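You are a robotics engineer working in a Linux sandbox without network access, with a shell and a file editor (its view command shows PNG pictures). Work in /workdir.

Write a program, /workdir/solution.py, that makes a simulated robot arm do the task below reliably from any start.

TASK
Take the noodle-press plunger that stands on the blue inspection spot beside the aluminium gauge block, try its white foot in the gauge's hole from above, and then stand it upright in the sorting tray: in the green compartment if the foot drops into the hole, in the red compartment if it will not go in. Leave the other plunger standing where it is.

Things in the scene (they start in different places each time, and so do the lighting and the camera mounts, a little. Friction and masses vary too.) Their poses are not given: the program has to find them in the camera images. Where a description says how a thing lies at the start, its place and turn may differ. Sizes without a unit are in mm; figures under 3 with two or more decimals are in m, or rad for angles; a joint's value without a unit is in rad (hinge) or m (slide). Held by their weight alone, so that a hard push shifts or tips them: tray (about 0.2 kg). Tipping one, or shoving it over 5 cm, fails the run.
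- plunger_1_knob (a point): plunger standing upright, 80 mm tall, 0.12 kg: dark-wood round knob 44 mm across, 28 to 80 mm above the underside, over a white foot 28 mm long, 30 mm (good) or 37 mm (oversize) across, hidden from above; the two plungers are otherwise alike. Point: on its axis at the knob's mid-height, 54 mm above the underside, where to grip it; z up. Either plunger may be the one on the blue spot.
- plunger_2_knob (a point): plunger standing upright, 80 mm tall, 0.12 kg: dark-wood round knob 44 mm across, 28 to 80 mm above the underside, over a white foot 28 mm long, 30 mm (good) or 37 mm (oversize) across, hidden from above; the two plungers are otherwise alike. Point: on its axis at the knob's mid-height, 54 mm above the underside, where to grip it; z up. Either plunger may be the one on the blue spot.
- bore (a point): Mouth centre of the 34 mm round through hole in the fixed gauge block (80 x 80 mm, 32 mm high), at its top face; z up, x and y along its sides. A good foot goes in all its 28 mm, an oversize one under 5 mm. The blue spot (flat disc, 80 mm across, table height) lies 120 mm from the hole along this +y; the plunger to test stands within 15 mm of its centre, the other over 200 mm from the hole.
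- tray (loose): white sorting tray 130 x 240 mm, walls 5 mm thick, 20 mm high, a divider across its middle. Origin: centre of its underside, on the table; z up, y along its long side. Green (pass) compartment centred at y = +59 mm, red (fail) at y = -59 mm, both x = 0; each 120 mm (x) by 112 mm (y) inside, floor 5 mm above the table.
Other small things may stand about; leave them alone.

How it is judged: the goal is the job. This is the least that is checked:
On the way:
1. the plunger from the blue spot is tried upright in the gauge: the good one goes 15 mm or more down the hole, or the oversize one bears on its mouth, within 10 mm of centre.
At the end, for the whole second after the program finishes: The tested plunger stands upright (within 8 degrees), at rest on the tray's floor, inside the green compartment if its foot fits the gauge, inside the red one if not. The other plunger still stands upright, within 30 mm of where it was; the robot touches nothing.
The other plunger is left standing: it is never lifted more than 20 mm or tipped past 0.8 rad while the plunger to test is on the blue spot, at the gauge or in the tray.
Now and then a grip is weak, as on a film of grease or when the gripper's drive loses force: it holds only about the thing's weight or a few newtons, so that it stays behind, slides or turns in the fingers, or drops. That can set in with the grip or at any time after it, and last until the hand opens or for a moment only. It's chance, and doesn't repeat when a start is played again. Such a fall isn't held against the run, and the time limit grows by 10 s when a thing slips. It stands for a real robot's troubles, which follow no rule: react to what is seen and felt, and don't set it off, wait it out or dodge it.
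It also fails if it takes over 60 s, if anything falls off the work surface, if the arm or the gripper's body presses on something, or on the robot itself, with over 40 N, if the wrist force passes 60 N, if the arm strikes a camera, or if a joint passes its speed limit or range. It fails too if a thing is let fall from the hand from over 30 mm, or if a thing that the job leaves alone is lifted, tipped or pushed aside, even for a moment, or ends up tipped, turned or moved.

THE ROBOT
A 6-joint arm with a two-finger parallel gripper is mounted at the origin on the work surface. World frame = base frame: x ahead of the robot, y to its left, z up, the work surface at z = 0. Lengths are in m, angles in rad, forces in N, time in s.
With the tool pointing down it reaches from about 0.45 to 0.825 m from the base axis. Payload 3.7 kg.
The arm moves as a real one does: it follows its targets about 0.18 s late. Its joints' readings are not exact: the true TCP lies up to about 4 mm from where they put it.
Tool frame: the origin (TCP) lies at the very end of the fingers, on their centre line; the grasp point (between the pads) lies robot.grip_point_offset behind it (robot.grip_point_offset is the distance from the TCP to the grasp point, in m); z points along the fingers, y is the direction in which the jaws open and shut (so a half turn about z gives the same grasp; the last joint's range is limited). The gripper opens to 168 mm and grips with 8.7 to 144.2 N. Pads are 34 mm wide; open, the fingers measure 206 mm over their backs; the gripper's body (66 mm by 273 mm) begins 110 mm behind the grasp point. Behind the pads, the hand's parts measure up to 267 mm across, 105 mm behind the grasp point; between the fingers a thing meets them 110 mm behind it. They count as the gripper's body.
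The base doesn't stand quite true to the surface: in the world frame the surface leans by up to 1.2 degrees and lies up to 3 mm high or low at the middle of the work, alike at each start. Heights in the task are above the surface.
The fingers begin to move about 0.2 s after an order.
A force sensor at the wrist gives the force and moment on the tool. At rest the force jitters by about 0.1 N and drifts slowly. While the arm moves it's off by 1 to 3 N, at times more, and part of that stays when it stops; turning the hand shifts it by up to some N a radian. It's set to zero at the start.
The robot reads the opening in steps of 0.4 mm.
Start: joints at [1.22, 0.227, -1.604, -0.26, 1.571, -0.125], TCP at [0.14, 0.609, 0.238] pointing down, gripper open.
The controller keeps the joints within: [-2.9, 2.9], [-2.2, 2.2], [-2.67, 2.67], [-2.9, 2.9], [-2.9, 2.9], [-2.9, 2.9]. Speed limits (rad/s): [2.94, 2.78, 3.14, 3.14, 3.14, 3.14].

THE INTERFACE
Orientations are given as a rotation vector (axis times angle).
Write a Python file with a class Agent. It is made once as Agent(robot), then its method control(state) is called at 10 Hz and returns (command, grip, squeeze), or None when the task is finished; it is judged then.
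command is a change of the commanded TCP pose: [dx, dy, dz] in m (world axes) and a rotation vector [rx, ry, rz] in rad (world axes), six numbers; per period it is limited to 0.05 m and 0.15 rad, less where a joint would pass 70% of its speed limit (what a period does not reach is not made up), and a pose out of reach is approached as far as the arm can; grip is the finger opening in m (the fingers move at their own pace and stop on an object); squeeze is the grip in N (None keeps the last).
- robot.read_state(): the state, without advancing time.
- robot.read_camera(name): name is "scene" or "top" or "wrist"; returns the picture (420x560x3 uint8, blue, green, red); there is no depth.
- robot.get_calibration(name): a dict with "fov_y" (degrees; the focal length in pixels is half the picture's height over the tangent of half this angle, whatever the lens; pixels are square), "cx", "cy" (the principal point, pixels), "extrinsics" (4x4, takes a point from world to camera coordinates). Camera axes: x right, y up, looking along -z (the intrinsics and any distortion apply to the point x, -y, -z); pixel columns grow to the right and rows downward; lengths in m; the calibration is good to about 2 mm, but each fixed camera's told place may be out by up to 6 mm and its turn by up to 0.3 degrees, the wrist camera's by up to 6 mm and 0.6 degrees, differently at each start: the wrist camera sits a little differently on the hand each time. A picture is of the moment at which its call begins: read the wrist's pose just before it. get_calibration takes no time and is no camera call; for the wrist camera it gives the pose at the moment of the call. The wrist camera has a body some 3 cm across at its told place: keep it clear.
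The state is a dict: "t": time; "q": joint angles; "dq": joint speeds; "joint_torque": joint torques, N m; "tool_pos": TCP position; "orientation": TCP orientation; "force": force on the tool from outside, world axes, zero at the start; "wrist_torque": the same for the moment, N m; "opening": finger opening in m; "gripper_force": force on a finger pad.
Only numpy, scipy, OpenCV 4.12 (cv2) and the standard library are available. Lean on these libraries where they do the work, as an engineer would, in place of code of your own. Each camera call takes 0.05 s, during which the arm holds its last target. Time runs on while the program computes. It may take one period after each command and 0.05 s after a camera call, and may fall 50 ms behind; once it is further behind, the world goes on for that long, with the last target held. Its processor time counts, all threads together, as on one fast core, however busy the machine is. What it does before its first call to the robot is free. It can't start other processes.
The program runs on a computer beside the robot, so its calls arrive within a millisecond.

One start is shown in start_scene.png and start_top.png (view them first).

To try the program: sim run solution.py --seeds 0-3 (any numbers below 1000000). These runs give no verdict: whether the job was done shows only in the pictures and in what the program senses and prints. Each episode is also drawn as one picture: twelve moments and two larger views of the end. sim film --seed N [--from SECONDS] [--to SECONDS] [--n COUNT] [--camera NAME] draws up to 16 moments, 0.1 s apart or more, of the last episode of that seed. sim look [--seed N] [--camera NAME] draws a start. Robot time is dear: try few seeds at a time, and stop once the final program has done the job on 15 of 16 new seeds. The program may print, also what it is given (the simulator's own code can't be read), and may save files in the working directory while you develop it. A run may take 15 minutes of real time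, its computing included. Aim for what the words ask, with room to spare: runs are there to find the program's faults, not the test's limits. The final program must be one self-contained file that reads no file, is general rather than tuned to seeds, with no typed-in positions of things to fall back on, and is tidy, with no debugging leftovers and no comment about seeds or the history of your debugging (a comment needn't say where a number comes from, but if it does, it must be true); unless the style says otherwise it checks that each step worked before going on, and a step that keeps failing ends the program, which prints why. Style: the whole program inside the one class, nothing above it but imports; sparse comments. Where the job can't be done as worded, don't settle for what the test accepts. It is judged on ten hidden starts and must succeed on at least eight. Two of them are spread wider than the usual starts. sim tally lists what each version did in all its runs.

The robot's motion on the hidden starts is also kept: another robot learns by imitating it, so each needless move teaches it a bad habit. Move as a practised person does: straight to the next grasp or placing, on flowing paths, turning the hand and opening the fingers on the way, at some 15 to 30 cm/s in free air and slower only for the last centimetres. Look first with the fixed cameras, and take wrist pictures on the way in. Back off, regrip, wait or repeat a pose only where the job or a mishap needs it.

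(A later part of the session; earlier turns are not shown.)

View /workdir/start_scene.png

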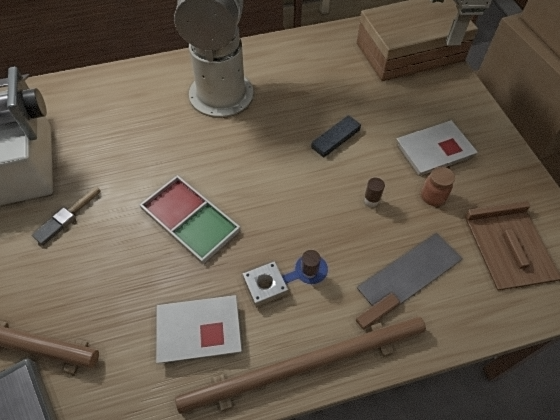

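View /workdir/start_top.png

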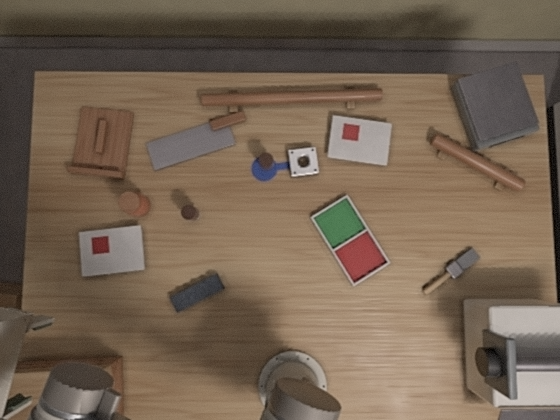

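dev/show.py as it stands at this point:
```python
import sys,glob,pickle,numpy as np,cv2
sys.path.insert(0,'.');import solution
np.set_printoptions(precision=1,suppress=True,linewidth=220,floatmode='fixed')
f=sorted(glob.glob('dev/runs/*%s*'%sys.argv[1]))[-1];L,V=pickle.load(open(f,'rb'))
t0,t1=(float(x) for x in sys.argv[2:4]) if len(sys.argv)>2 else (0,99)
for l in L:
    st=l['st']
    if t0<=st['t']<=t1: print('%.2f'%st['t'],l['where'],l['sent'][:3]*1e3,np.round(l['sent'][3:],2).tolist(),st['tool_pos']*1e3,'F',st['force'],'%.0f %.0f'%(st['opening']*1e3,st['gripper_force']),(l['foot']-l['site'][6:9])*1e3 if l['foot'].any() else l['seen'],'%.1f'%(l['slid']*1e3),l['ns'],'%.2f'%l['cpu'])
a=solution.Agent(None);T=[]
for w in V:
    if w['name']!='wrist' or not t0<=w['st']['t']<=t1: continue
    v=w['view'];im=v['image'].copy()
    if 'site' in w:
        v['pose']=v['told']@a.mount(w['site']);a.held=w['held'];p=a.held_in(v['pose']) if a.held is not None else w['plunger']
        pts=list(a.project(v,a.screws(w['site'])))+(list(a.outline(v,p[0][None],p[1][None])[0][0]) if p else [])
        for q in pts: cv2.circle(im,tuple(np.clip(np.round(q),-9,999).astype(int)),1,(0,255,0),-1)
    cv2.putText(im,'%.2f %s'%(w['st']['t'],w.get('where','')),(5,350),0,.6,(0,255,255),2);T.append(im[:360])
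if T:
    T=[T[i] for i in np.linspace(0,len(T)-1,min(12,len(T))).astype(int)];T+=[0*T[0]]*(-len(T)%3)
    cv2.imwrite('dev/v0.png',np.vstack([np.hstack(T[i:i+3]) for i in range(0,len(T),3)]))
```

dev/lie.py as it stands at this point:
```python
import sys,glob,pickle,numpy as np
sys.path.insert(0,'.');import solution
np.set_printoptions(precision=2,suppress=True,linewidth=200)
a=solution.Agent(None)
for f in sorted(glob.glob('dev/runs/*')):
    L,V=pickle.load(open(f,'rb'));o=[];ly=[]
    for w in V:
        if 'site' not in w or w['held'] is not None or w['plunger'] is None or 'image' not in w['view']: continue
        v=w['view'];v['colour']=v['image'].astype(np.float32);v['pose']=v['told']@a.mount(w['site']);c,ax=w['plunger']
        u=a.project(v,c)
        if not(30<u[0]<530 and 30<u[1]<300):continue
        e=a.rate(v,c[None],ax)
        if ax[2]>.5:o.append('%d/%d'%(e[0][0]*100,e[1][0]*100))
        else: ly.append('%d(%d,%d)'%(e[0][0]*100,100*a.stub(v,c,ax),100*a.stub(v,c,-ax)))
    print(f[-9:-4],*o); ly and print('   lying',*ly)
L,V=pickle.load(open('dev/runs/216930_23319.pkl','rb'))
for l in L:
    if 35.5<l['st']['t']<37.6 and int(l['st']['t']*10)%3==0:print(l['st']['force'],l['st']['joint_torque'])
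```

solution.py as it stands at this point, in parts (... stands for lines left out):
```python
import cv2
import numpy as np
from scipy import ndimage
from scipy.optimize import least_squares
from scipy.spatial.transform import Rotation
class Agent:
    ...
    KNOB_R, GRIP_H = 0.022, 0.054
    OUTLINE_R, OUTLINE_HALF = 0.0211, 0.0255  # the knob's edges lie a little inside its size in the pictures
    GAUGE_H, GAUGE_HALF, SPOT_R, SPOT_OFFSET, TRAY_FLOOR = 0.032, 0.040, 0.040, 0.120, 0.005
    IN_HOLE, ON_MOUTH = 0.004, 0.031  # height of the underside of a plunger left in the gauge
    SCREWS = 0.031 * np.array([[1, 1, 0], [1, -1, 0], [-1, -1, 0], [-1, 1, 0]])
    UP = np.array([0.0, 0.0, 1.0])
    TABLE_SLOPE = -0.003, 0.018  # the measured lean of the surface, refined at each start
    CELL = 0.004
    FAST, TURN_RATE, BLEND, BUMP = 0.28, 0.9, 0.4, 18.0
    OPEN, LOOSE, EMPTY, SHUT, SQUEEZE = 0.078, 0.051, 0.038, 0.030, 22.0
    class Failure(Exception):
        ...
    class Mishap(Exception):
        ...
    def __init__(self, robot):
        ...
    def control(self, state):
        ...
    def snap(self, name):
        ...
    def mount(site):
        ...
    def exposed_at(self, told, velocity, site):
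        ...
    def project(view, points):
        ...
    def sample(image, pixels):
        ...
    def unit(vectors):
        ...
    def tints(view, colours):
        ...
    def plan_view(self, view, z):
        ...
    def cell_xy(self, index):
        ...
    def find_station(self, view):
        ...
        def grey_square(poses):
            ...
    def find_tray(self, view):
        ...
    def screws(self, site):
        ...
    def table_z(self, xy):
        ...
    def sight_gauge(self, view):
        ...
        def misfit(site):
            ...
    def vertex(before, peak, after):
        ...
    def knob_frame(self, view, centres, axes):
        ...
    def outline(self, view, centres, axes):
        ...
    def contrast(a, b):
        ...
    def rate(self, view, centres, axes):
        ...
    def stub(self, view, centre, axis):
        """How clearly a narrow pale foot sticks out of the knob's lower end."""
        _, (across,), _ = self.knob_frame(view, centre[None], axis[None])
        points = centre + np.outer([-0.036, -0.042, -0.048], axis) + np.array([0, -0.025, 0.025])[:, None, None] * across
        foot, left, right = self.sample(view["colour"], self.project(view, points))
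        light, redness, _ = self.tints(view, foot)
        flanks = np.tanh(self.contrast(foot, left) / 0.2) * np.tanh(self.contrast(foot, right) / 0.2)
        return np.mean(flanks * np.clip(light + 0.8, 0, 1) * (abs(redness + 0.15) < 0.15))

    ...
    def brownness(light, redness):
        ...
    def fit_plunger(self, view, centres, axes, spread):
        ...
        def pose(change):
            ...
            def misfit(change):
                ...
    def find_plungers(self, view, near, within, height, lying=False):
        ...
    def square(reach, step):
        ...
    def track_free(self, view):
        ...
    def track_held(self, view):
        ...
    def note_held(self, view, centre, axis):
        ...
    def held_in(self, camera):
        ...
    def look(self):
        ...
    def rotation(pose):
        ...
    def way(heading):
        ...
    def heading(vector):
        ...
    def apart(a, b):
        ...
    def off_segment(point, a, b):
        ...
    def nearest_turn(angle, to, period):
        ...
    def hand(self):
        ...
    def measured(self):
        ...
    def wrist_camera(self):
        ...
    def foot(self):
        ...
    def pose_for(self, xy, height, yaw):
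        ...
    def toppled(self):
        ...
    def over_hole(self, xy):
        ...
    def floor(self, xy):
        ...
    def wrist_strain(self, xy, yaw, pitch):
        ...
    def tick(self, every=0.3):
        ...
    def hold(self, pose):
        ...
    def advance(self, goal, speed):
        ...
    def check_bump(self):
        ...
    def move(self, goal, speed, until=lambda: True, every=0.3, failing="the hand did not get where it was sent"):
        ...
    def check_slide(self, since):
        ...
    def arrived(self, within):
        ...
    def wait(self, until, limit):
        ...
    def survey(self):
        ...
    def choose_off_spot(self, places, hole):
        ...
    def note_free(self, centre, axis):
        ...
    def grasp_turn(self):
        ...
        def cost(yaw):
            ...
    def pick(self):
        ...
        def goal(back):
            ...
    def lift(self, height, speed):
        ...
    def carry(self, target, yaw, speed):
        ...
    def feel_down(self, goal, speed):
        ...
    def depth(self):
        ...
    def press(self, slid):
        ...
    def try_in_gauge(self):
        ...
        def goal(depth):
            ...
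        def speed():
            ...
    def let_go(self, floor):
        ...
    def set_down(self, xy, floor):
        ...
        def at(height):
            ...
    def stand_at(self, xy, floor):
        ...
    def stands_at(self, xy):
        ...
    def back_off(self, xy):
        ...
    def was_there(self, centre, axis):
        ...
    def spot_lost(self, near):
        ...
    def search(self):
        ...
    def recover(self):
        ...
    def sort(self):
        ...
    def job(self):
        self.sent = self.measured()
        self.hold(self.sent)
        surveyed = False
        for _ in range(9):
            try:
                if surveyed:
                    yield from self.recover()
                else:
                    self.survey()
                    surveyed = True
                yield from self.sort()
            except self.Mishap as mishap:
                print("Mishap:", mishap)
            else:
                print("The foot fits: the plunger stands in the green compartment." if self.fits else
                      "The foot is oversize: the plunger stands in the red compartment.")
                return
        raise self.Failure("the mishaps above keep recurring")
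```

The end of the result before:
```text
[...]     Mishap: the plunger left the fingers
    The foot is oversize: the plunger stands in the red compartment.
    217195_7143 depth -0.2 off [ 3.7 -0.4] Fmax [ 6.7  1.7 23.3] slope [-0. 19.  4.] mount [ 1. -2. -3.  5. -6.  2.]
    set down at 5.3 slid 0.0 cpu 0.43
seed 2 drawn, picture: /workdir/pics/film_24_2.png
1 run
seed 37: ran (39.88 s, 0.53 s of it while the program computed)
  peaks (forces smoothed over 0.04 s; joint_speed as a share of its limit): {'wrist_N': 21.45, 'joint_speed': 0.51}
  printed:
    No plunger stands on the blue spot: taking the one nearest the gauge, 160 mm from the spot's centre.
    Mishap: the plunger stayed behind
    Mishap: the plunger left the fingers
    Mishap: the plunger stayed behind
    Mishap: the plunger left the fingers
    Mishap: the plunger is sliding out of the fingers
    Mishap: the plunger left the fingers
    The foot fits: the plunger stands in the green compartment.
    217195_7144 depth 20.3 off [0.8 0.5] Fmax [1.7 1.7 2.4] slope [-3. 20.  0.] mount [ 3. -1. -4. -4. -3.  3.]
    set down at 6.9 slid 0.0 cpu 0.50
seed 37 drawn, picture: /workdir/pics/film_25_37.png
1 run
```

```bash
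cd /workdir; python3 dev/show.py _7144 3.8 16 | cut -c1-165 | awk 'NR%2'; python3 dev/show.py _7144 4 40 >/dev/null
```

View /workdir/dev/v0.png

```text
3.88 sort/pick/wait [547.4 160.6  38.1] [0.24, 0.0] [548.0 161.1  39.7] F [ 1.4  0.7 -0.2] 53 0 5 0.0 2 0.00
4.13 sort/try_in_gauge/carry/lift/move [547.4 160.6  49.8] [0.24, 0.0] [548.1 161.1  39.4] F [1.6 1.9 1.5] 44 22 [-78.3 266.0 -32.0] 0.0 2 0.00
4.33 sort/try_in_gauge/carry/lift/move [547.4 160.6  71.8] [0.24, 0.0] [545.1 160.6  43.0] F [ 1.4  1.3 -2.2] 43 3 [-81.6 265.5 -28.4] 0.0 2 0.00
4.53 sort/try_in_gauge/carry/lift/move [547.4 160.6  88.4] [0.24, 0.0] [547.7 161.0  65.4] F [ 1.7  0.7 -0.5] 43 3 [-78.7 266.0  -6.0] 0.0 2 0.00
4.78 recover/let_go/wait [547.4 160.6  88.4] [0.24, 0.0] [548.8 161.2  87.8] F [1.7 1.2 2.1] 31 0 0 -29.9 2 0.00
4.98 recover/let_go/wait [547.4 160.6  88.4] [0.24, 0.0] [547.3 161.0  88.3] F [ 1.2  0.7 -0.6] 30 0 0 -29.9 2 0.00
5.18 recover/wait [547.4 160.6  88.4] [0.24, 0.0] [547.2 161.0  88.3] F [ 1.0  0.6 -0.4] 55 0 0 -29.9 2 0.00
5.38 sort/pick/move [547.4 160.6  86.6] [0.24, 0.0] [547.3 161.0  88.4] F [ 1.3  0.5 -0.4] 77 0 1 -29.9 2 0.04
5.63 sort/pick/move [547.8 160.6  71.3] [0.24, 0.0] [548.3 161.1  88.8] F [1.0 1.0 1.0] 78 0 1 -29.9 2 0.00
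5.88 sort/pick/move [548.4 160.4  48.3] [0.24, 0.0] [547.9 161.0  73.7] F [ 0.2  2.0 -0.4] 78 0 2 -29.9 2 0.00
6.08 sort/pick/move [548.6 160.3  38.6] [0.24, 0.0] [548.1 160.8  54.5] F [ 0.3  1.4 -0.4] 78 0 3 -29.9 2 0.03
6.33 sort/pick/wait [548.5 160.3  38.2] [0.24, 0.0] [548.6 160.7  41.7] F [ 1.3  1.3 -0.3] 78 0 3 -29.9 2 0.00
6.53 sort/pick/wait [548.4 160.4  38.2] [0.24, 0.0] [548.9 160.7  39.4] F [ 1.2  1.0 -0.3] 68 0 3 -29.9 2 0.00
6.73 sort/try_in_gauge/carry/lift/move [548.4 160.4  40.5] [0.24, 0.0] [549.0 160.8  39.4] F [1.3 0.3 1.1] 43 22 [-77.3 265.6 -31.9] 0.0 2 0.04
6.98 sort/try_in_gauge/carry/lift/move [548.4 160.4  60.0] [0.24, 0.0] [547.9 160.6  39.2] F [ 1.8  0.6 -1.4] 43 8 [-78.6 265.4 -32.1] 0.0 2 0.00
7.18 sort/try_in_gauge/carry/lift/move [548.4 160.4  81.7] [0.24, 0.0] [547.4 160.6  53.2] F [ 2.0  1.3 -0.7] 43 8 [-79.1 265.4 -18.1] 0.0 2 0.00
7.38 recover/wait [548.4 160.4  88.4] [0.24, 0.0] [549.3 160.8  76.5] F [0.0 1.5 5.1] 42 9 [-73.1 267.6 -25.6] -30.7 2 0.05
7.63 recover/let_go/wait [548.4 160.4  88.4] [0.24, 0.0] [549.2 160.8  89.0] F [0.9 0.7 0.5] 30 0 0 -30.7 2 0.00
7.83 recover/let_go/wait [548.4 160.4  88.4] [0.24, 0.0] [548.3 160.7  88.3] F [ 1.2  0.9 -0.1] 40 0 0 -30.7 2 0.00
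8.03 recover/wait [548.4 160.4  88.4] [0.24, 0.0] [548.3 160.7  88.4] F [ 1.2  1.0 -0.1] 70 0 0 -30.7 2 0.00
8.28 sort/pick/move [548.4 160.2  79.3] [0.24, 0.0] [548.4 160.7  88.5] F [ 1.1  0.9 -0.1] 78 0 1 -30.7 2 0.00
8.48 sort/pick/move [548.5 159.9  56.5] [0.24, 0.0] [550.5 161.0  85.8] F [0.5 0.1 1.6] 78 0 2 -30.7 2 0.04
8.73 sort/pick/move [548.6 159.7  42.7] [0.24, 0.0] [549.3 160.8  65.2] F [1.2 1.2 0.6] 78 0 2 -30.7 2 0.00
8.98 sort/pick/wait [548.5 159.6  38.1] [0.24, 0.0] [547.6 160.3  44.0] F [ 0.8 -0.0 -0.9] 78 0 3 -30.7 2 0.00
9.18 sort/pick/wait [548.4 159.6  38.1] [0.24, 0.0] [548.8 160.2  40.0] F [ 0.8  0.9 -0.1] 78 0 3 -30.7 2 0.00
9.38 sort/pick/wait [548.3 159.6  38.1] [0.24, 0.0] [548.9 160.1  39.4] F [ 1.1  1.1 -0.1] 53 0 3 -30.7 2 0.00
9.63 sort/try_in_gauge/carry/lift/move [548.3 159.6  49.8] [0.24, 0.0] [549.0 160.1  39.3] F [0.5 0.7 3.5] 43 22 [-77.3 264.9 -32.0] 0.0 2 0.00
9.83 sort/try_in_gauge/carry/lift/move [548.3 159.6  71.8] [0.24, 0.0] [545.8 159.7  42.7] F [-0.3 -0.0 -4.1] 43 22 [-80.8 264.4 -28.6] 0.0 2 0.00
10.03 sort/try_in_gauge/carry/lift/move [548.3 159.6  88.4] [0.24, 0.0] [548.5 160.0  65.1] F [0.7 0.1 0.1] 43 22 [-77.8 264.8  -6.2] 0.0 2 0.00
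10.28 sort/try_in_gauge/carry [553.1 143.7  92.8] [0.24, 0.0] [549.6 160.1  87.7] F [ 1.4  1.9 -0.2] 43 22 [-76.6 264.9  16.2] 0.0 2 0.00
10.48 sort/try_in_gauge/carry [565.3 102.1  92.3] [0.24, 0.0] [551.1 150.8  91.7] F [ 1.8  3.0 -2.0] 43 22 [-75.2 256.7  20.3] 0.0 4 0.04
10.73 sort/try_in_gauge/carry [576.7  63.8  91.7] [0.25, 0.0] [561.7 116.8  93.3] F [-0.2  2.1 -1.9] 43 22 [-64.6 222.8  21.9] 0.0 4 0.00
10.98 sort/try_in_gauge/carry [590.9  15.8  91.1] [0.25, 0.0] [575.5  69.2  92.5] F [ 0.5  2.4 -2.0] 47 0 [-50.3 175.6  21.2] 0.0 8 0.00
11.18 recover/wait [596.6  -3.3  90.8] [0.25, 0.0] [587.7  29.7  92.4] F [0.5 1.7 0.0] 50 0 [-51.4 132.6  12.7] -10.0 12 0.07
11.43 recover/let_go/wait [596.6  -3.3  90.8] [0.25, 0.0] [595.8  -1.8  90.8] F [ 0.7 -0.9  0.1] 34 0 0 -10.0 12 0.00
11.63 recover/let_go/wait [596.6  -3.3  90.8] [0.25, 0.0] [596.6  -2.2  91.5] F [ 1.0  0.8 -0.0] 30 0 0 -10.0 12 0.00
11.83 recover/wait [596.6  -3.3  90.8] [0.25, 0.0] [596.8  -2.1  91.7] F [ 0.7  1.0 -0.1] 55 0 0 -10.0 12 0.00
12.03 recover/search/move [596.6  -3.3  93.3] [0.25, 0.0] [596.8  -2.3  91.4] F [ 1.1  1.2 -0.4] 77 0 0 -10.0 15 0.06
12.28 recover/search/move [596.6  -3.3 111.9] [0.25, 0.0] [595.9  -2.7  91.6] F [ 0.7  1.4 -1.6] 78 0 0 -10.0 15 0.00
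12.48 recover/search/move [596.6  -3.3 137.9] [0.25, 0.0] [596.7  -2.9 106.8] F [1.0 1.2 0.1] 78 0 0 -10.0 15 0.00
12.68 recover/search/move [596.6  -3.3 162.8] [0.25, 0.0] [597.2  -3.0 130.5] F [ 0.3  0.7 -1.7] 88 0 0 -10.0 15 0.00
12.88 recover/search/move [596.6  -3.3 178.3] [0.25, 0.0] [597.7  -3.1 156.8] F [ 0.9  1.8 -0.1] 118 0 0 -10.0 15 0.00
13.08 recover/search/wait [596.6  -3.3 180.0] [0.25, 0.0] [597.8  -3.1 175.7] F [0.2 0.5 0.5] 147 0 0 -10.0 15 0.48
13.55 sort/pick/move [596.7  -4.0 179.3] [0.24, 0.01] [596.6  -2.9 179.9] F [ 1.4  1.1 -0.1] 150 0 0 -10.0 15 0.50
14.08 sort/pick/move [597.8  -9.8 173.4] [0.13, 0.05] [597.1  -3.2 181.0] F [0.3 1.5 0.1] 147 0 1 -10.0 19 0.00
14.28 sort/pick/move [599.7 -20.0 163.0] [-0.06, 0.13] [597.9  -7.3 176.7] F [1.9 0.3 0.1] 118 0 2 -10.0 23 0.05
14.53 sort/pick/move [601.4 -28.6 154.5] [-0.22, 0.19] [599.4 -15.8 168.0] F [0.2 2.1 1.3] 81 0 2 -10.0 23 0.00
14.78 sort/pick/move [603.3 -39.3 143.8] [-0.41, 0.27] [601.5 -27.0 156.0] F [ 2.2  0.2 -1.0] 78 0 3 -10.0 27 0.00
14.98 sort/pick/move [604.8 -49.9 133.3] [-0.61, 0.35] [603.5 -35.7 148.0] F [2.4 0.6 0.5] 78 0 4 -10.0 27 0.03
15.23 sort/pick/move [605.6 -58.2 125.2] [-0.76, 0.41] [604.7 -45.5 137.6] F [ 2.0  0.7 -0.9] 78 0 4 -10.0 27 0.00
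15.48 sort/pick/move [606.4 -68.2 115.1] [-0.96, 0.49] [605.4 -57.1 126.2] F [ 2.2 -0.8 -0.0] 78 0 5 -10.0 27 0.00
15.68 sort/pick/move [607.1 -78.0 105.1] [-1.16, 0.57] [606.5 -64.8 118.4] F [ 2.3  1.7 -0.7] 78 0 5 -10.0 27 0.03
15.93 sort/pick/move [607.5 -84.9  98.1] [-1.3, 0.62] [607.8 -74.1 109.5] F [3.3 0.9 0.3] 78 0 5 -10.0 27 0.00
```

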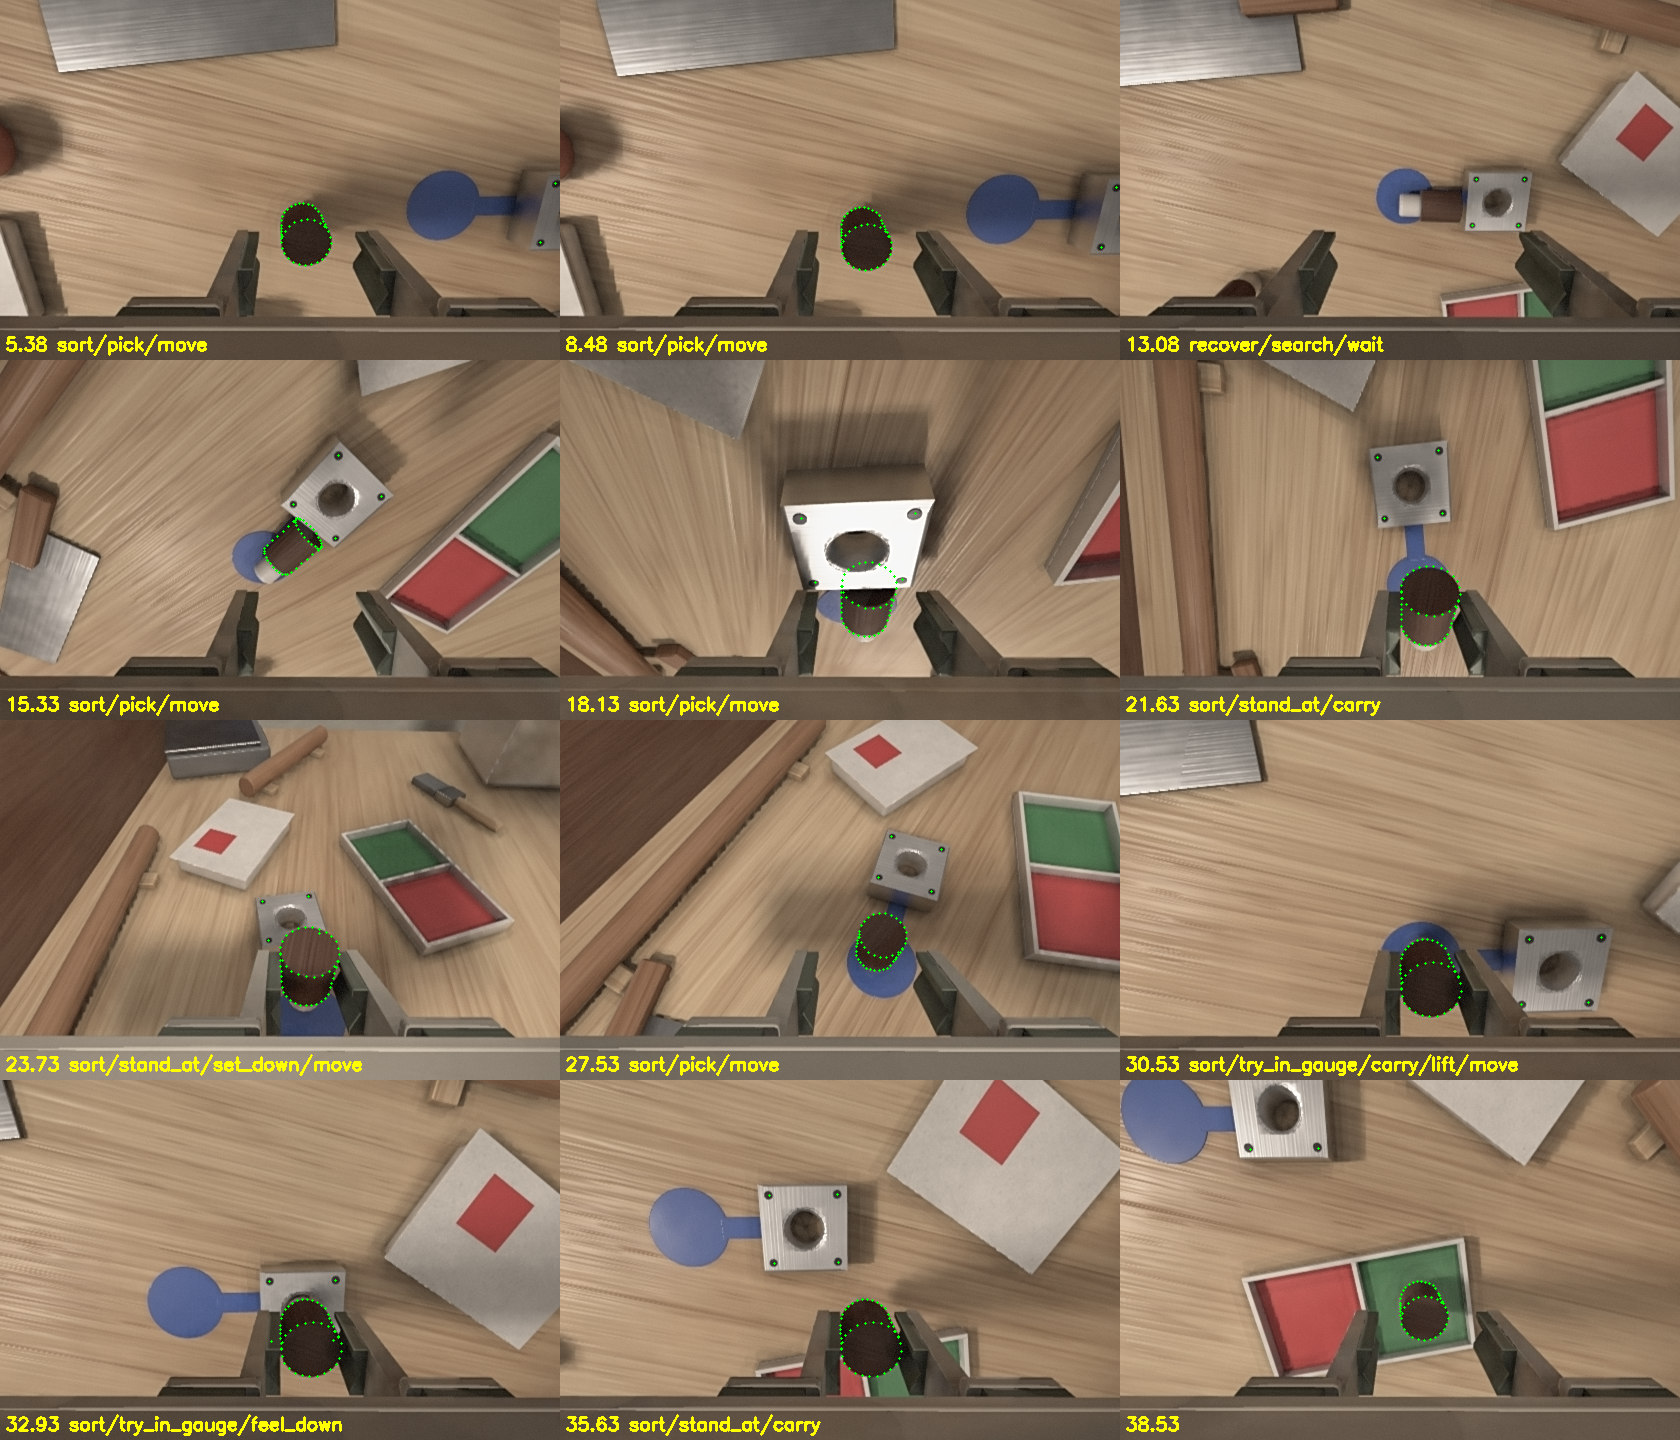

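```bash
cd /workdir; python3 - <<'E'
exec(open('dev/ed.py').read())
rep('''        points = centre + np.outer([-0.036, -0.042, -0.048], axis) + np.array([0, -0.025, 0.025])[:, None, None] * across
''','''        points = centre - np.outer([0.036, 0.042, 0.048], axis) + np.outer([0, -0.025, 0.025], across)[:, None]
''')
rep("for _ in range(9):","for _ in range(12):")
save()
E
python3 dev/lie.py | grep lying | head -2 | cut -c1-120; sed -n '1,/---- Motion/p' solution.py; sim run solution.py --seeds 1000-1007
```

```text
   lying 52(42,0) 54(38,1) 51(22,4) 55(0,11) 59(64,20) 62(38,19) 66(43,24) 71(49,24) 71(59,8) 66(71,10)
   lying 80(41,94) 81(40,93) 81(20,90) 84(29,88) 84(25,95) 83(23,99) 77(34,99) 72(19,99) 70(13,99) 76(16,99) 81(15,99) 8
import cv2
import numpy as np
from scipy import ndimage
from scipy.optimize import least_squares
from scipy.spatial.transform import Rotation


class Agent:
    """Tries a plunger in the gauge and stands it in the tray's pass or fail compartment.

    A plunger's pose is (knob centre, axis); the hand's is [x, y, z, yaw, pitch].
    """

    KNOB_R, GRIP_H = 0.022, 0.054
    OUTLINE_R, OUTLINE_HALF = 0.0211, 0.0255  # the knob's edges lie a little inside its size in the pictures
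    GAUGE_H, GAUGE_HALF, SPOT_R, SPOT_OFFSET, TRAY_FLOOR = 0.032, 0.040, 0.040, 0.120, 0.005
    IN_HOLE, ON_MOUTH = 0.004, 0.031  # height of the underside of a plunger left in the gauge
    SCREWS = 0.031 * np.array([[1, 1, 0], [1, -1, 0], [-1, -1, 0], [-1, 1, 0]])
    UP = np.array([0.0, 0.0, 1.0])
    TABLE_SLOPE = -0.003, 0.018  # the measured lean of the surface, refined at each start
    CELL = 0.004
    FAST, TURN_RATE, BLEND, BUMP = 0.28, 0.9, 0.4, 18.0
    OPEN, LOOSE, EMPTY, SHUT, SQUEEZE = 0.078, 0.051, 0.038, 0.030, 22.0

    class Failure(Exception):
        """The job cannot go on."""

    class Mishap(Exception):
        """The plunger has to be found and gripped anew."""

    def __init__(self, robot):
        self.robot = robot
        x, y = np.meshgrid(np.arange(0.2, 0.95, self.CELL), np.arange(-0.7, 0.7, self.CELL), indexing="ij")
        self.grid = np.stack([x, y, 0 * x], -1)
        # Wrist camera shift (3) and turn (3), hole centre (3), gauge heading, table slope (2), blur's delay.
        self.site = np.zeros(13)
        self.state, self.velocity = None, np.zeros(3)
        self.sightings = []
        self.plunger = None  # the free plunger's pose in the world
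        self.held = None  # the held plunger's pose in the wrist camera's frame
        self.support = None  # height of the surface that the held plunger is leaving or nearing
        self.fits = None
        self.grip = self.OPEN
        self.clock, self.now, self.looked, self.dt = 0.0, 0.0, 0.0, 0.1
        self.steps = self.job()

    def control(self, state):
        if self.state is not None:
            self.velocity = (state["tool_pos"] - self.state["tool_pos"]) / (state["t"] - self.state["t"])
        self.state = state
        try:
            next(self.steps)
        except StopIteration:
            return None
        except self.Failure as why:
            print("Stopped:", why)
            return None
        # The command is a running mean of the lead point, which rounds the corners and ramps the speed.
        self.trail = self.trail[-8:] + [(self.clock, self.lead.copy())]
        times, leads = zip(*self.trail)
        moments = self.clock - np.linspace(0, self.BLEND, 9)
        pose = np.array([np.interp(moments, times, column).mean() for column in np.transpose(leads)])
        command = np.r_[pose[:3] - self.sent[:3], (self.rotation(pose) * self.rotation(self.sent).inv()).as_rotvec()]
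        self.sent = pose
        return command, self.grip, self.SQUEEZE

    # ---- Cameras

    def snap(self, name):
        self.state = self.robot.read_state()
        cal = self.robot.get_calibration(name)
        image = self.robot.read_camera(name)
        told = np.linalg.inv(cal["extrinsics"]) @ np.diag([1.0, -1.0, -1.0, 1.0])
        view = dict(image=image, colour=image.astype(np.float32), told=told, pose=told,
                    focal=image.shape[0] / 2 / np.tan(np.radians(cal["fov_y"]) / 2),
                    centre=np.array([cal["cx"], cal["cy"]]),
                    table=np.median(image[60:300:4, 40:520:4].reshape(-1, 3), 0))
        if name == "wrist":
            self.told_mount = np.linalg.inv(self.hand()) @ told
            view["pose"] = self.exposed_at(told, self.velocity, self.site)
        return view

    @staticmethod
    def mount(site):
        error = np.eye(4)
        error[:3, :3], error[:3, 3] = Rotation.from_rotvec(site[3:6]).as_matrix(), site[:3]
        return error

    def exposed_at(self, told, velocity, site):
        """Where the wrist camera truly was at the middle of a picture's exposure."""
        pose = told @ self.mount(site)
        pose[..., :3, 3] -= site[12] * velocity
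        return pose

    @staticmethod
    def project(view, points):
        local = (points - view["pose"][:3, 3]) @ view["pose"][:3, :3]
        return view["centre"] + view["focal"] * local[..., :2] / np.maximum(local[..., 2:], 1e-3)

    @staticmethod
    def sample(image, pixels):
        return cv2.remap(image, pixels.astype(np.float32), None, cv2.INTER_LINEAR)

    @staticmethod
    def unit(vectors):
        return vectors / (np.linalg.norm(vectors, axis=-1, keepdims=True) + 1e-12)

    @staticmethod
    def tints(view, colours):
        """Lightness, redness and blueness, as log ratios to the table's."""
        b, g, r = np.moveaxis(np.log((colours + 6) / (view["table"] + 6).astype(np.float32)), -1, 0)
        return g, r - g, b - g

    def plan_view(self, view, z):
        return self.sample(cv2.GaussianBlur(view["colour"], (0, 0), 0.7), self.project(view, self.grid + z * self.UP))

    def cell_xy(self, index):
        return self.grid[0, 0, :2] + self.CELL * np.asarray(index, float)

    # ---- Gauge and tray

    def find_station(self, view):
        """The centres of the blue spot and of the hole."""
        b, g, r = cv2.split(self.plan_view(view, 0) + 6)
        blue = np.clip((np.log(b / np.maximum(r, g)) - 0.04) / 0.1, 0, 1)
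        radius = np.hypot(*np.mgrid[-15:16, -15:16] * self.CELL)
        disc, rim = (radius > 0.02) & (radius < self.SPOT_R), (radius > self.SPOT_R) & (radius < 0.056)
        match = cv2.filter2D(blue, -1, disc / disc.sum() - rim / rim.sum())
        spot = self.cell_xy(np.unravel_index(match.argmax(), match.shape))
        u, v = np.mgrid[-7:8, -7:8].reshape(2, -1) * 0.0075
        around = np.maximum(abs(u), abs(v)) > self.GAUGE_HALF
        face = ~around & (np.hypot(u, v) > 0.022)

        def grey_square(poses):
            x, y, c, s = poses[:, :1], poses[:, 1:2], np.cos(poses[:, 2:]), np.sin(poses[:, 2:])
            points = np.stack(np.broadcast_arrays(x + c * u - s * v, y + s * u + c * v, self.GAUGE_H), -1)
            _, redness, blueness = self.tints(view, self.sample(view["colour"], self.project(view, points)))
            return np.clip((blueness - redness) / 0.25, 0, 1) @ (face / face.sum() - 0.7 * around / around.sum())

        turn = np.radians(np.arange(0, 360, 2.0))
        way = np.c_[np.cos(turn), np.sin(turn)]
        stripe = spot + way[:, None] * np.linspace(0.045, 0.065, 5)[:, None]
        stripe = self.sample(blue, (stripe - self.grid[0, 0, :2])[..., ::-1] / self.CELL).mean(1)
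        poses = np.c_[spot + self.SPOT_OFFSET * way, turn]
        poses = poses[np.argmax(grey_square(poses) + 0.5 * stripe)] + np.mgrid[-5:6, -5:6, 0:1].reshape(3, -1).T * 0.002
        scores = grey_square(poses)
        return np.array([spot, poses[scores.argmax(), :2]]) if min(match.max(), scores.max()) > 0.25 else None

    def find_tray(self, view):
        """The centres of the green and the red compartment."""
        _, redness, blueness = self.tints(view, self.plan_view(view, 0.010))
        for least in (1.0, 0.6, 0.3):  # glare bleaches the colours
            blobs = []
            for mask in ((redness < -0.2 - 0.12 * least) & (blueness < 0.3),
                         (redness > 0.25 * least) | (redness > 0.35 * least - 0.15) & (blueness > 0.1)):
                mask = cv2.morphologyEx(mask.astype(np.uint8), cv2.MORPH_OPEN, np.ones((5, 5), np.uint8))
                _, _, stats, centres = cv2.connectedComponentsWithStats(mask)
                share = stats[:, cv2.CC_STAT_AREA] * self.CELL ** 2 / (0.120 * 0.112)
                blobs.append([(self.cell_xy(c[::-1]), s) for c, s in zip(centres[1:], share[1:]) if 0.5 < s < 1.5])
            pairs = [(abs(np.linalg.norm(green - red) - 0.118) + 0.02 * (abs(1 - a) + abs(1 - b)), green, red)
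                     for green, a in blobs[0] for red, b in blobs[1]]
            misfit, *centres = min(pairs, key=lambda pair: pair[0], default=(1,))
            if misfit < 0.025:
                return np.array(centres)
        return None

    def screws(self, site):
        offsets = self.SCREWS @ Rotation.from_rotvec(site[9] * self.UP).as_matrix().T
        return site[6:9] + offsets + np.outer(offsets[:, :2] @ site[10:12], self.UP)

    def table_z(self, xy):
        return self.site[8] - self.GAUGE_H + (xy[:2] - self.site[6:8]) @ self.site[10:12]

    def sight_gauge(self, view):
        """Refines the gauge's pose and the wrist camera's mounting from the gauge's four dark screws."""
        step, reach = 0.0005, 12 if len(self.sightings) >= 6 else 34
        template = cv2.GaussianBlur((np.hypot(*np.mgrid[-13:14, -13:14]) > 8).astype(np.float32), (0, 0), 1.5)
        window = np.moveaxis(np.mgrid[-reach - 13:reach + 14, -reach - 13:reach + 14, 0:1][..., 0], 0, -1) * step
        screws, found = self.screws(self.site), {}
        for k, screw in enumerate(screws):
            patch = self.sample(view["colour"], self.project(view, screw + window))[..., 1].copy()
            match = cv2.matchTemplate(patch, template, cv2.TM_CCOEFF_NORMED)
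            i, j = np.unravel_index(match.argmax(), match.shape)
            if match[i, j] > 0.85 and 0 < min(i, j) and max(i, j) < 2 * reach and patch[i:i + 27, j:j + 27].std() > 5:
                fine = self.vertex(*match[i - 1:i + 2, j]), self.vertex(*match[i, j - 1:j + 2]), 0
                found[k] = screw + np.add([i - reach, j - reach, 0], fine) * step
        shifts = [point - screws[k] for k, point in found.items()]
        if len(found) < (1 if len(self.sightings) >= 6 else 2) or np.ptp(shifts, axis=0).max() > 0.008:
            return
        self.sightings += [(k, view["told"], self.velocity, self.project(view, point)) for k, point in found.items()]
        which, told, velocities, pixels = map(np.array, zip(*self.sightings[-80:]))
        spread = np.array([0.0035] * 3 + [0.006] * 3 + [0.005] * 3 + [0.1, 0.005, 0.005, 0.01])
        noise = 0.3 + np.linalg.norm(velocities, axis=1, keepdims=True)

        def misfit(site):
            poses = self.exposed_at(told, velocities, site)
            local = np.einsum("ni,nij->nj", self.screws(site)[which] - poses[:, :3, 3], poses[:, :3, :3])
            error = view["centre"] + view["focal"] * local[:, :2] / local[:, 2:] - pixels
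            return np.r_[np.arcsinh(error / noise).ravel(), (site - self.site_prior) / spread]

        self.site = least_squares(misfit, self.site, x_scale=spread, max_nfev=12, ftol=1e-3).x
        view["pose"] = self.exposed_at(view["told"], self.velocity, self.site)

    @staticmethod
    def vertex(before, peak, after):
        return 0.5 * (after - before) / np.maximum(2 * peak - before - after, 1e-9)

    # ---- Plungers

    def knob_frame(self, view, centres, axes):
        """For each pose: the directions to the camera and across, square to the axis, and the visible half-angle."""
        eye = view["pose"][:3, 3] - centres
        eye = eye - axes * np.sum(eye * axes, -1, keepdims=True)
        front = self.unit(eye)
        half = np.arccos(np.minimum(self.OUTLINE_R / np.linalg.norm(eye, axis=-1, keepdims=True), 0.9))
        return front, np.cross(axes, front), half

    def outline(self, view, centres, axes):
        """Pixels on the knob's upper rim, lower rim and two sides, and their normals, for each pose."""
        front, across, half = self.knob_frame(view, centres, axes)
        rim = np.linspace(-np.pi, np.pi, 24, endpoint=False) + 0 * half
        angle = np.hstack([rim, half * np.linspace(-0.85, 0.85, 12), half * np.repeat([-1, 1], 6)])
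        height = self.OUTLINE_HALF * np.r_[np.ones(24), -np.ones(12), np.tile(np.linspace(-0.85, 0.85, 6), 2)]
        basis, c, s = np.stack([front, across, axes], 1), np.cos(angle), np.sin(angle)
        on_rim = np.arange(48) < 36
        points = centres[:, None] + np.stack([self.OUTLINE_R * c, self.OUTLINE_R * s, height + 0 * c], -1) @ basis
        tangents = np.stack([-s * on_rim, c * on_rim, ~on_rim + 0 * c], -1) @ basis
        pixels = self.project(view, points)
        return pixels, self.unit(self.project(view, points + 1e-4 * tangents) - pixels)[..., ::-1] * [1, -1]

    @staticmethod
    def contrast(a, b):
        step = (a - b) / ((a + b).mean(-1, keepdims=True) / 2 + 15)
        grey = step.mean(-1, keepdims=True)
        return np.sqrt(grey[..., 0] ** 2 + 4 * np.sum((step - grey) ** 2, -1))

    def rate(self, view, centres, axes):
        """How well each pose's outline lies on edges, and how like a dark brown knob on a pale foot it looks."""
        axes = np.broadcast_to(axes, centres.shape)
        pixels, normals = self.outline(view, centres, axes)
        edges = self.contrast(*(self.sample(view["colour"], pixels + side * normals) for side in (-1.2, 1.2)))
        front, across, _ = self.knob_frame(view, centres, axes)
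        probes = [(0.022 * np.cos(a), 0.022 * np.sin(a), z) for a in (-0.7, 0, 0.7) for z in (-0.016, 0, 0.016)]
        probes += [(0.012 * np.cos(a), 0.012 * np.sin(a), 0.026) for a in (1, 3, 5)]
        probes += [(0.015, side, -0.048) for side in (-0.005, 0, 0.005)]
        points = centres[:, None] + np.array(probes) @ np.stack([front, across, axes], 1)
        light, redness, blueness = self.tints(view, self.sample(view["colour"], self.project(view, points)))
        brown = self.brownness(light, redness)
        brown = np.maximum(brown[:, :9].mean(1), 0.7 * brown[:, 9:12].mean(1))  # the side mirrors the tray's colour
        pale = np.clip((blueness - redness) / 0.15, 0, 1)[:, 12:].mean(1)
        return np.tanh(edges / 0.35).mean(1), brown * (0.7 + 0.3 * pale)

    def stub(self, view, centre, axis):
        """How clearly a narrow pale foot sticks out of the knob's lower end."""
        _, (across,), _ = self.knob_frame(view, centre[None], axis[None])
        points = centre - np.outer([0.036, 0.042, 0.048], axis) + np.outer([0, -0.025, 0.025], across)[:, None]
        foot, left, right = self.sample(view["colour"], self.project(view, points))
        light, redness, _ = self.tints(view, foot)
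        flanks = np.tanh(self.contrast(foot, left) / 0.2) * np.tanh(self.contrast(foot, right) / 0.2)
        return np.mean(flanks * np.clip(light + 0.8, 0, 1) * (abs(redness + 0.15) < 0.15))

    @staticmethod
    def brownness(light, redness):
        return np.clip(-light / 0.5, 0, 1) * np.clip(np.minimum(redness + 0.13, 0.5 - redness) / 0.15, 0, 1)

    def fit_plunger(self, view, centres, axes, spread):
        """Fits the best of the given poses to the edges, within a spread of place and lean, and rates its outline."""
        axes = np.broadcast_to(axes, centres.shape)
        edges, looks = self.rate(view, centres, axes)
        best = np.argmax(edges * (0.5 + looks))
        leans = np.linalg.svd(axes[best][None])[2][1:]
        offsets, change = np.arange(-3.5, 3.6, 0.5), np.zeros(5)

        def pose(change):
            return centres[best][None] + change[:3], self.unit(axes[best] + change[3:] @ leans)[None]

        for _ in range(2):
            (pixels,), (normals,) = self.outline(view, *pose(change))
            profile = self.sample(view["colour"], pixels[:, None] + normals[:, None] * offsets[:, None])
            strength = self.contrast(profile[:, 3:], profile[:, :-3])
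            where = (offsets[3:] + offsets[:-3]) / 2
            rows, peak = np.arange(len(pixels)), 1 + np.argmax((strength * np.exp(-where ** 2 / 10))[:, 1:-1], 1)
            around = [strength[rows, peak + k] for k in (-1, 0, 1)]
            seen = pixels + normals * (where[peak] + 0.5 * np.clip(self.vertex(*around), -1, 1))[:, None]
            weight = np.tanh(around[1] / 0.2)

            def misfit(change):
                error = np.sum((self.outline(view, *pose(change))[0][0] - seen) * normals, -1)
                return np.r_[weight * np.arctan(error / 0.6), change / spread]

            change = least_squares(misfit, change, x_scale=spread, max_nfev=6, ftol=1e-2).x
        (centre,), (axis,) = pose(change)
        return centre, axis, self.rate(view, centre[None], axis[None])[0][0]

    def find_plungers(self, view, near, within, height, lying=False):
        """Plunger-like things with their knob centres at a height, as (score, centre, axis), the likeliest first."""
        z = self.table_z(near) + height
        brown = self.brownness(*self.tints(view, self.plan_view(view, z))[:2])
        blobs = cv2.GaussianBlur(brown, (0, 0), 2.5) - 0.7 * cv2.GaussianBlur(brown, (0, 0), 9)
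        blobs[np.linalg.norm(self.grid[..., :2] - near[:2], axis=-1) > within] = 0
        peaks = np.argwhere((blobs == ndimage.maximum_filter(blobs, 7)) & (blobs > 0.1))
        found = []
        for peak in sorted(peaks, key=lambda peak: -blobs[tuple(peak)])[:8 if lying else 24]:
            centre, heading = np.r_[self.cell_xy(peak), z], 0.0
            for reach, step, turns in ((0.012, 0.004, np.arange(0, 6.28, 0.3)) if lying else (0.021, 0.0035, [0]),
                                       (0.003, 0.001, np.linspace(-0.15, 0.15, 5) if lying else [0])):
                shifts = self.square(reach, step)
                centres, headings = np.repeat(centre + shifts, len(turns), 0), heading + np.tile(turns, len(shifts))
                axes = self.way(headings) if lying else np.tile(self.UP, (len(centres), 1))
                scores = np.multiply(*self.rate(view, centres, axes))
                centre, heading, axis = (values[scores.argmax()] for values in (centres, headings, axes))
            if lying:
                axis = max(axis, -axis, key=lambda way: self.stub(view, centre, way))
            found.append((scores.max(), centre, axis))
        found.sort(key=lambda thing: -thing[0])
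        return [thing for k, thing in enumerate(found) if all(self.apart(thing[1], t[1]) > 0.04 for t in found[:k])]

    @staticmethod
    def square(reach, step):
        n = round(reach / step)
        return np.mgrid[-n:n + 1, -n:n + 1, 0:1].reshape(3, -1).T * step

    def track_free(self, view):
        centre, axis = self.plunger
        u, v = self.project(view, centre)
        if not (30 < u < 530 and 30 < v < 300):
            return
        standing = axis[2] > 0.5
        heights = [self.height]
        if standing and self.over_hole(centre):
            heights = [self.GRIP_H + self.IN_HOLE, self.GRIP_H + self.ON_MOUTH]
        shifts = self.square(0.008 if self.seen > 1 else 0.018, 0.002)
        centres = np.vstack([np.r_[centre[:2], self.table_z(centre) + height] + shifts for height in heights])
        lean = 0.005 if standing else 0.1
        centre, found, score = self.fit_plunger(view, centres, axis, [0.004, 0.004, 0.0003, lean, lean])
        reversed_ends = not standing and self.stub(view, centre, axis) < self.stub(view, centre, -axis)
        if score > (0.52 if standing else 0.45) and not reversed_ends:
            self.plunger = centre, axis if standing else self.unit(found * [1, 1, 0])
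            self.height = min(heights, key=lambda height: abs(self.table_z(centre) + height - centre[2]))
            self.seen += 1

    def track_held(self, view):
        """Notices the plunger sliding along its axis or turning between the pads."""
        if self.gripped_from is not None:  # its distance follows from where it stood, which the gauge tells ever better
            camera = self.gripped_from @ self.mount(self.site)
            centre, _ = self.held_in(camera)
            scale = (self.table_z(centre) + self.height - camera[2, 3]) / (centre[2] - camera[2, 3])
            self.held = self.held[0] * scale, self.held[1]
        centre, axis = self.held_in(view["pose"])
        slides, turns = (values.ravel() for values in np.mgrid[-20:21, -5:6])
        centres = centre + np.outer(slides * 0.0015, axis)
        axes = Rotation.from_rotvec(np.outer(turns * 0.07, self.hand()[:3, 1])).apply(axis)
        edges, looks = self.rate(view, centres, axes)
        scores = edges * (0.5 + np.minimum(looks, 0.4))
        self.held_clearly = edges[scores.argmax()] > 0.4
        if scores.max() > 1.1 * scores[len(scores) // 2] and self.held_clearly:
            best = [scores.argmax()]
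            moved, axis, _ = self.fit_plunger(view, centres[best], axes[best], [0.001] * 3 + [0.03] * 2)
            self.slid += (moved - centre) @ axis
            self.note_held(view, moved, axis)
            self.gripped_from = None

    def note_held(self, view, centre, axis):
        self.held = (centre - view["pose"][:3, 3]) @ view["pose"][:3, :3], axis @ view["pose"][:3, :3]

    def held_in(self, camera):
        return camera[:3, :3] @ self.held[0] + camera[:3, 3], camera[:3, :3] @ self.held[1]

    def look(self):
        view = self.snap("wrist")
        self.looked = self.state["t"]
        if self.fits is None and abs(self.lead[4]) < 0.3:
            self.sight_gauge(view)
        if self.held is not None:
            self.track_held(view)
        elif self.plunger is not None:
            self.track_free(view)
        return view

    # ---- Geometry

    @staticmethod
    def rotation(pose):
        return Rotation.from_euler("ZYX", [pose[3], pose[4], np.pi])

    @staticmethod
    def way(heading):
        return np.stack([np.cos(heading), np.sin(heading), 0 * heading], -1)

    @staticmethod
    def heading(vector):
        return np.arctan2(vector[1], vector[0])

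    @staticmethod
    def apart(a, b):
        return np.hypot(a[0] - b[0], a[1] - b[1])

    @staticmethod
    def off_segment(point, a, b):
        span, offset = b[:2] - a[:2], point[:2] - a[:2]
        return np.linalg.norm(offset - span * np.clip(offset @ span / (span @ span + 1e-12), 0, 1))

    @staticmethod
    def nearest_turn(angle, to, period):
        return angle + period * np.round((to - angle) / period)

    def hand(self):
        pose = np.eye(4)
        pose[:3, :3], pose[:3, 3] = Rotation.from_rotvec(self.state["orientation"]).as_matrix(), self.state["tool_pos"]
        return pose

    def measured(self):
        yaw, pitch, _ = Rotation.from_rotvec(self.state["orientation"]).as_euler("ZYX")
        place = self.state["tool_pos"]
        return np.r_[place, self.nearest_turn(yaw, self.heading(place), 2 * np.pi), pitch]

    def wrist_camera(self):
        return self.hand() @ self.told_mount @ self.mount(self.site)

    def foot(self):
        centre, axis = self.held_in(self.wrist_camera())
        return centre - self.GRIP_H * axis

    def pose_for(self, xy, height, yaw):
        """The hand's pose that has the held plunger upright, its underside at a height above the table."""
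        centre, axis = self.held_in(self.told_mount @ self.mount(self.site))
        pitch = np.arctan2(-axis[0], -axis[2])
        pose = np.r_[xy[:2], self.table_z(xy) + height, yaw, pitch if abs(pitch) > 0.04 else 0]
        pose[:3] -= self.rotation(pose).apply(centre - self.GRIP_H * axis)
        return pose

    def toppled(self):
        return self.held_in(self.wrist_camera())[1][2] < 0.7

    def over_hole(self, xy):
        return self.apart(xy, self.site[6:8]) < 0.01

    def floor(self, xy):
        """The height of what lies below a place, or None near an edge that a plunger could topple from."""
        if self.apart(xy, self.site[6:8]) < 0.08:
            return None
        along = self.unit(self.tray[0] - self.tray[1])
        y, x = abs(np.array([along, [-along[1], along[0]]]) @ (xy[:2] - self.tray.mean(0)))
        if x > 0.095 or y > 0.150:
            return 0.0
        return self.TRAY_FLOOR if x < 0.032 and abs(y - 0.059) < 0.028 else None

    def wrist_strain(self, xy, yaw, pitch):
        """How far a leaning hand takes the wrist out of the arm's easy reach or towards the other plunger."""
        wrist = xy[:2] + 0.35 * np.sin(pitch) * self.way(yaw)[:2]
        crowding = max((0.16 - self.off_segment(other, xy, wrist) for other in self.others), default=0)
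        return max(0, abs(np.linalg.norm(wrist) - 0.645) - 0.145) + 0.5 * max(0, crowding)

    # ---- Motion
seed 1000: ran (14.34 s, 0.09 s of it while the program computed)
  peaks (forces smoothed over 0.04 s; joint_speed as a share of its limit): {'wrist_N': 27.41, 'joint_speed': 0.23}
  printed:
    The foot fits: the plunger stands in the green compartment.
seed 1001: ran (14.81 s, 0.06 s of it while the program computed)
  peaks (forces smoothed over 0.04 s; joint_speed as a share of its limit): {'wrist_N': 33.4, 'joint_speed': 0.25}
  printed:
    No plunger stands on the blue spot: taking the one nearest the gauge, 126 mm from the spot's centre.
    The foot is oversize: the plunger stands in the red compartment.
seed 1002: ran (13.84 s, 0.09 s of it while the program computed)
  peaks (forces smoothed over 0.04 s; joint_speed as a share of its limit): {'wrist_N': 24.01, 'joint_speed': 0.27}
  printed:
    No plunger stands on the blue spot: taking the one nearest the gauge, 218 mm from the spot's centre.
    The foot is oversize: the plunger stands in the red compartment.
seed 1003: ran (13.69 s, 0.09 s of it while the program computed)
  peaks (forces smoothed over 0.04 s; joint_speed as a share of its limit): {'wrist_N': 19.63, 'joint_speed': 0.24}
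  printed:
    No plunger stands on the blue spot: taking the one nearest the gauge, 63 mm from the spot's centre.
    The foot is oversize: the plunger stands in the red compartment.
seed 1004: ran (14.18 s, 0.08 s of it while the program computed)
  peaks (forces smoothed over 0.04 s; joint_speed as a share of its limit): {'wrist_N': 21.76, 'joint_speed': 0.21}
  printed:
    The foot fits: the plunger stands in the green compartment.
seed 1005: ran (13.63 s, 0.08 s of it while the program computed)
  peaks (forces smoothed over 0.04 s; joint_speed as a share of its limit): {'wrist_N': 22.4, 'joint_speed': 0.22}
  printed:
    No plunger stands on the blue spot: taking the one nearest the gauge, 82 mm from the spot's centre.
    The foot is oversize: the plunger stands in the red compartment.
seed 1006: ran (14.04 s, 0.09 s of it while the program computed)
  peaks (forces smoothed over 0.04 s; joint_speed as a share of its limit): {'wrist_N': 16.24, 'joint_speed': 0.29}
  printed:
    The foot fits: the plunger stands in the green compartment.
seed 1007: ran (13.99 s, 0.09 s of it while the program computed)
  peaks (forces smoothed over 0.04 s; joint_speed as a share of its limit): {'wrist_N': 15.63, 'joint_speed': 0.17}
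  printed:
    The foot fits: the plunger stands in the green compartment.
seed 1000 drawn, picture: /workdir/pics/film_33_1000.png
seed 1001 drawn, picture: /workdir/pics/film_33_1001.png
seed 1002 drawn, picture: /workdir/pics/film_33_1002.png
seed 1003 drawn, picture: /workdir/pics/film_33_1003.png
seed 1004 drawn, picture: /workdir/pics/film_33_1004.png
seed 1005 drawn, picture: /workdir/pics/film_33_1005.png
seed 1006 drawn, picture: /workdir/pics/film_33_1006.png
seed 1007 drawn, picture: /workdir/pics/film_33_1007.png
8 run
```

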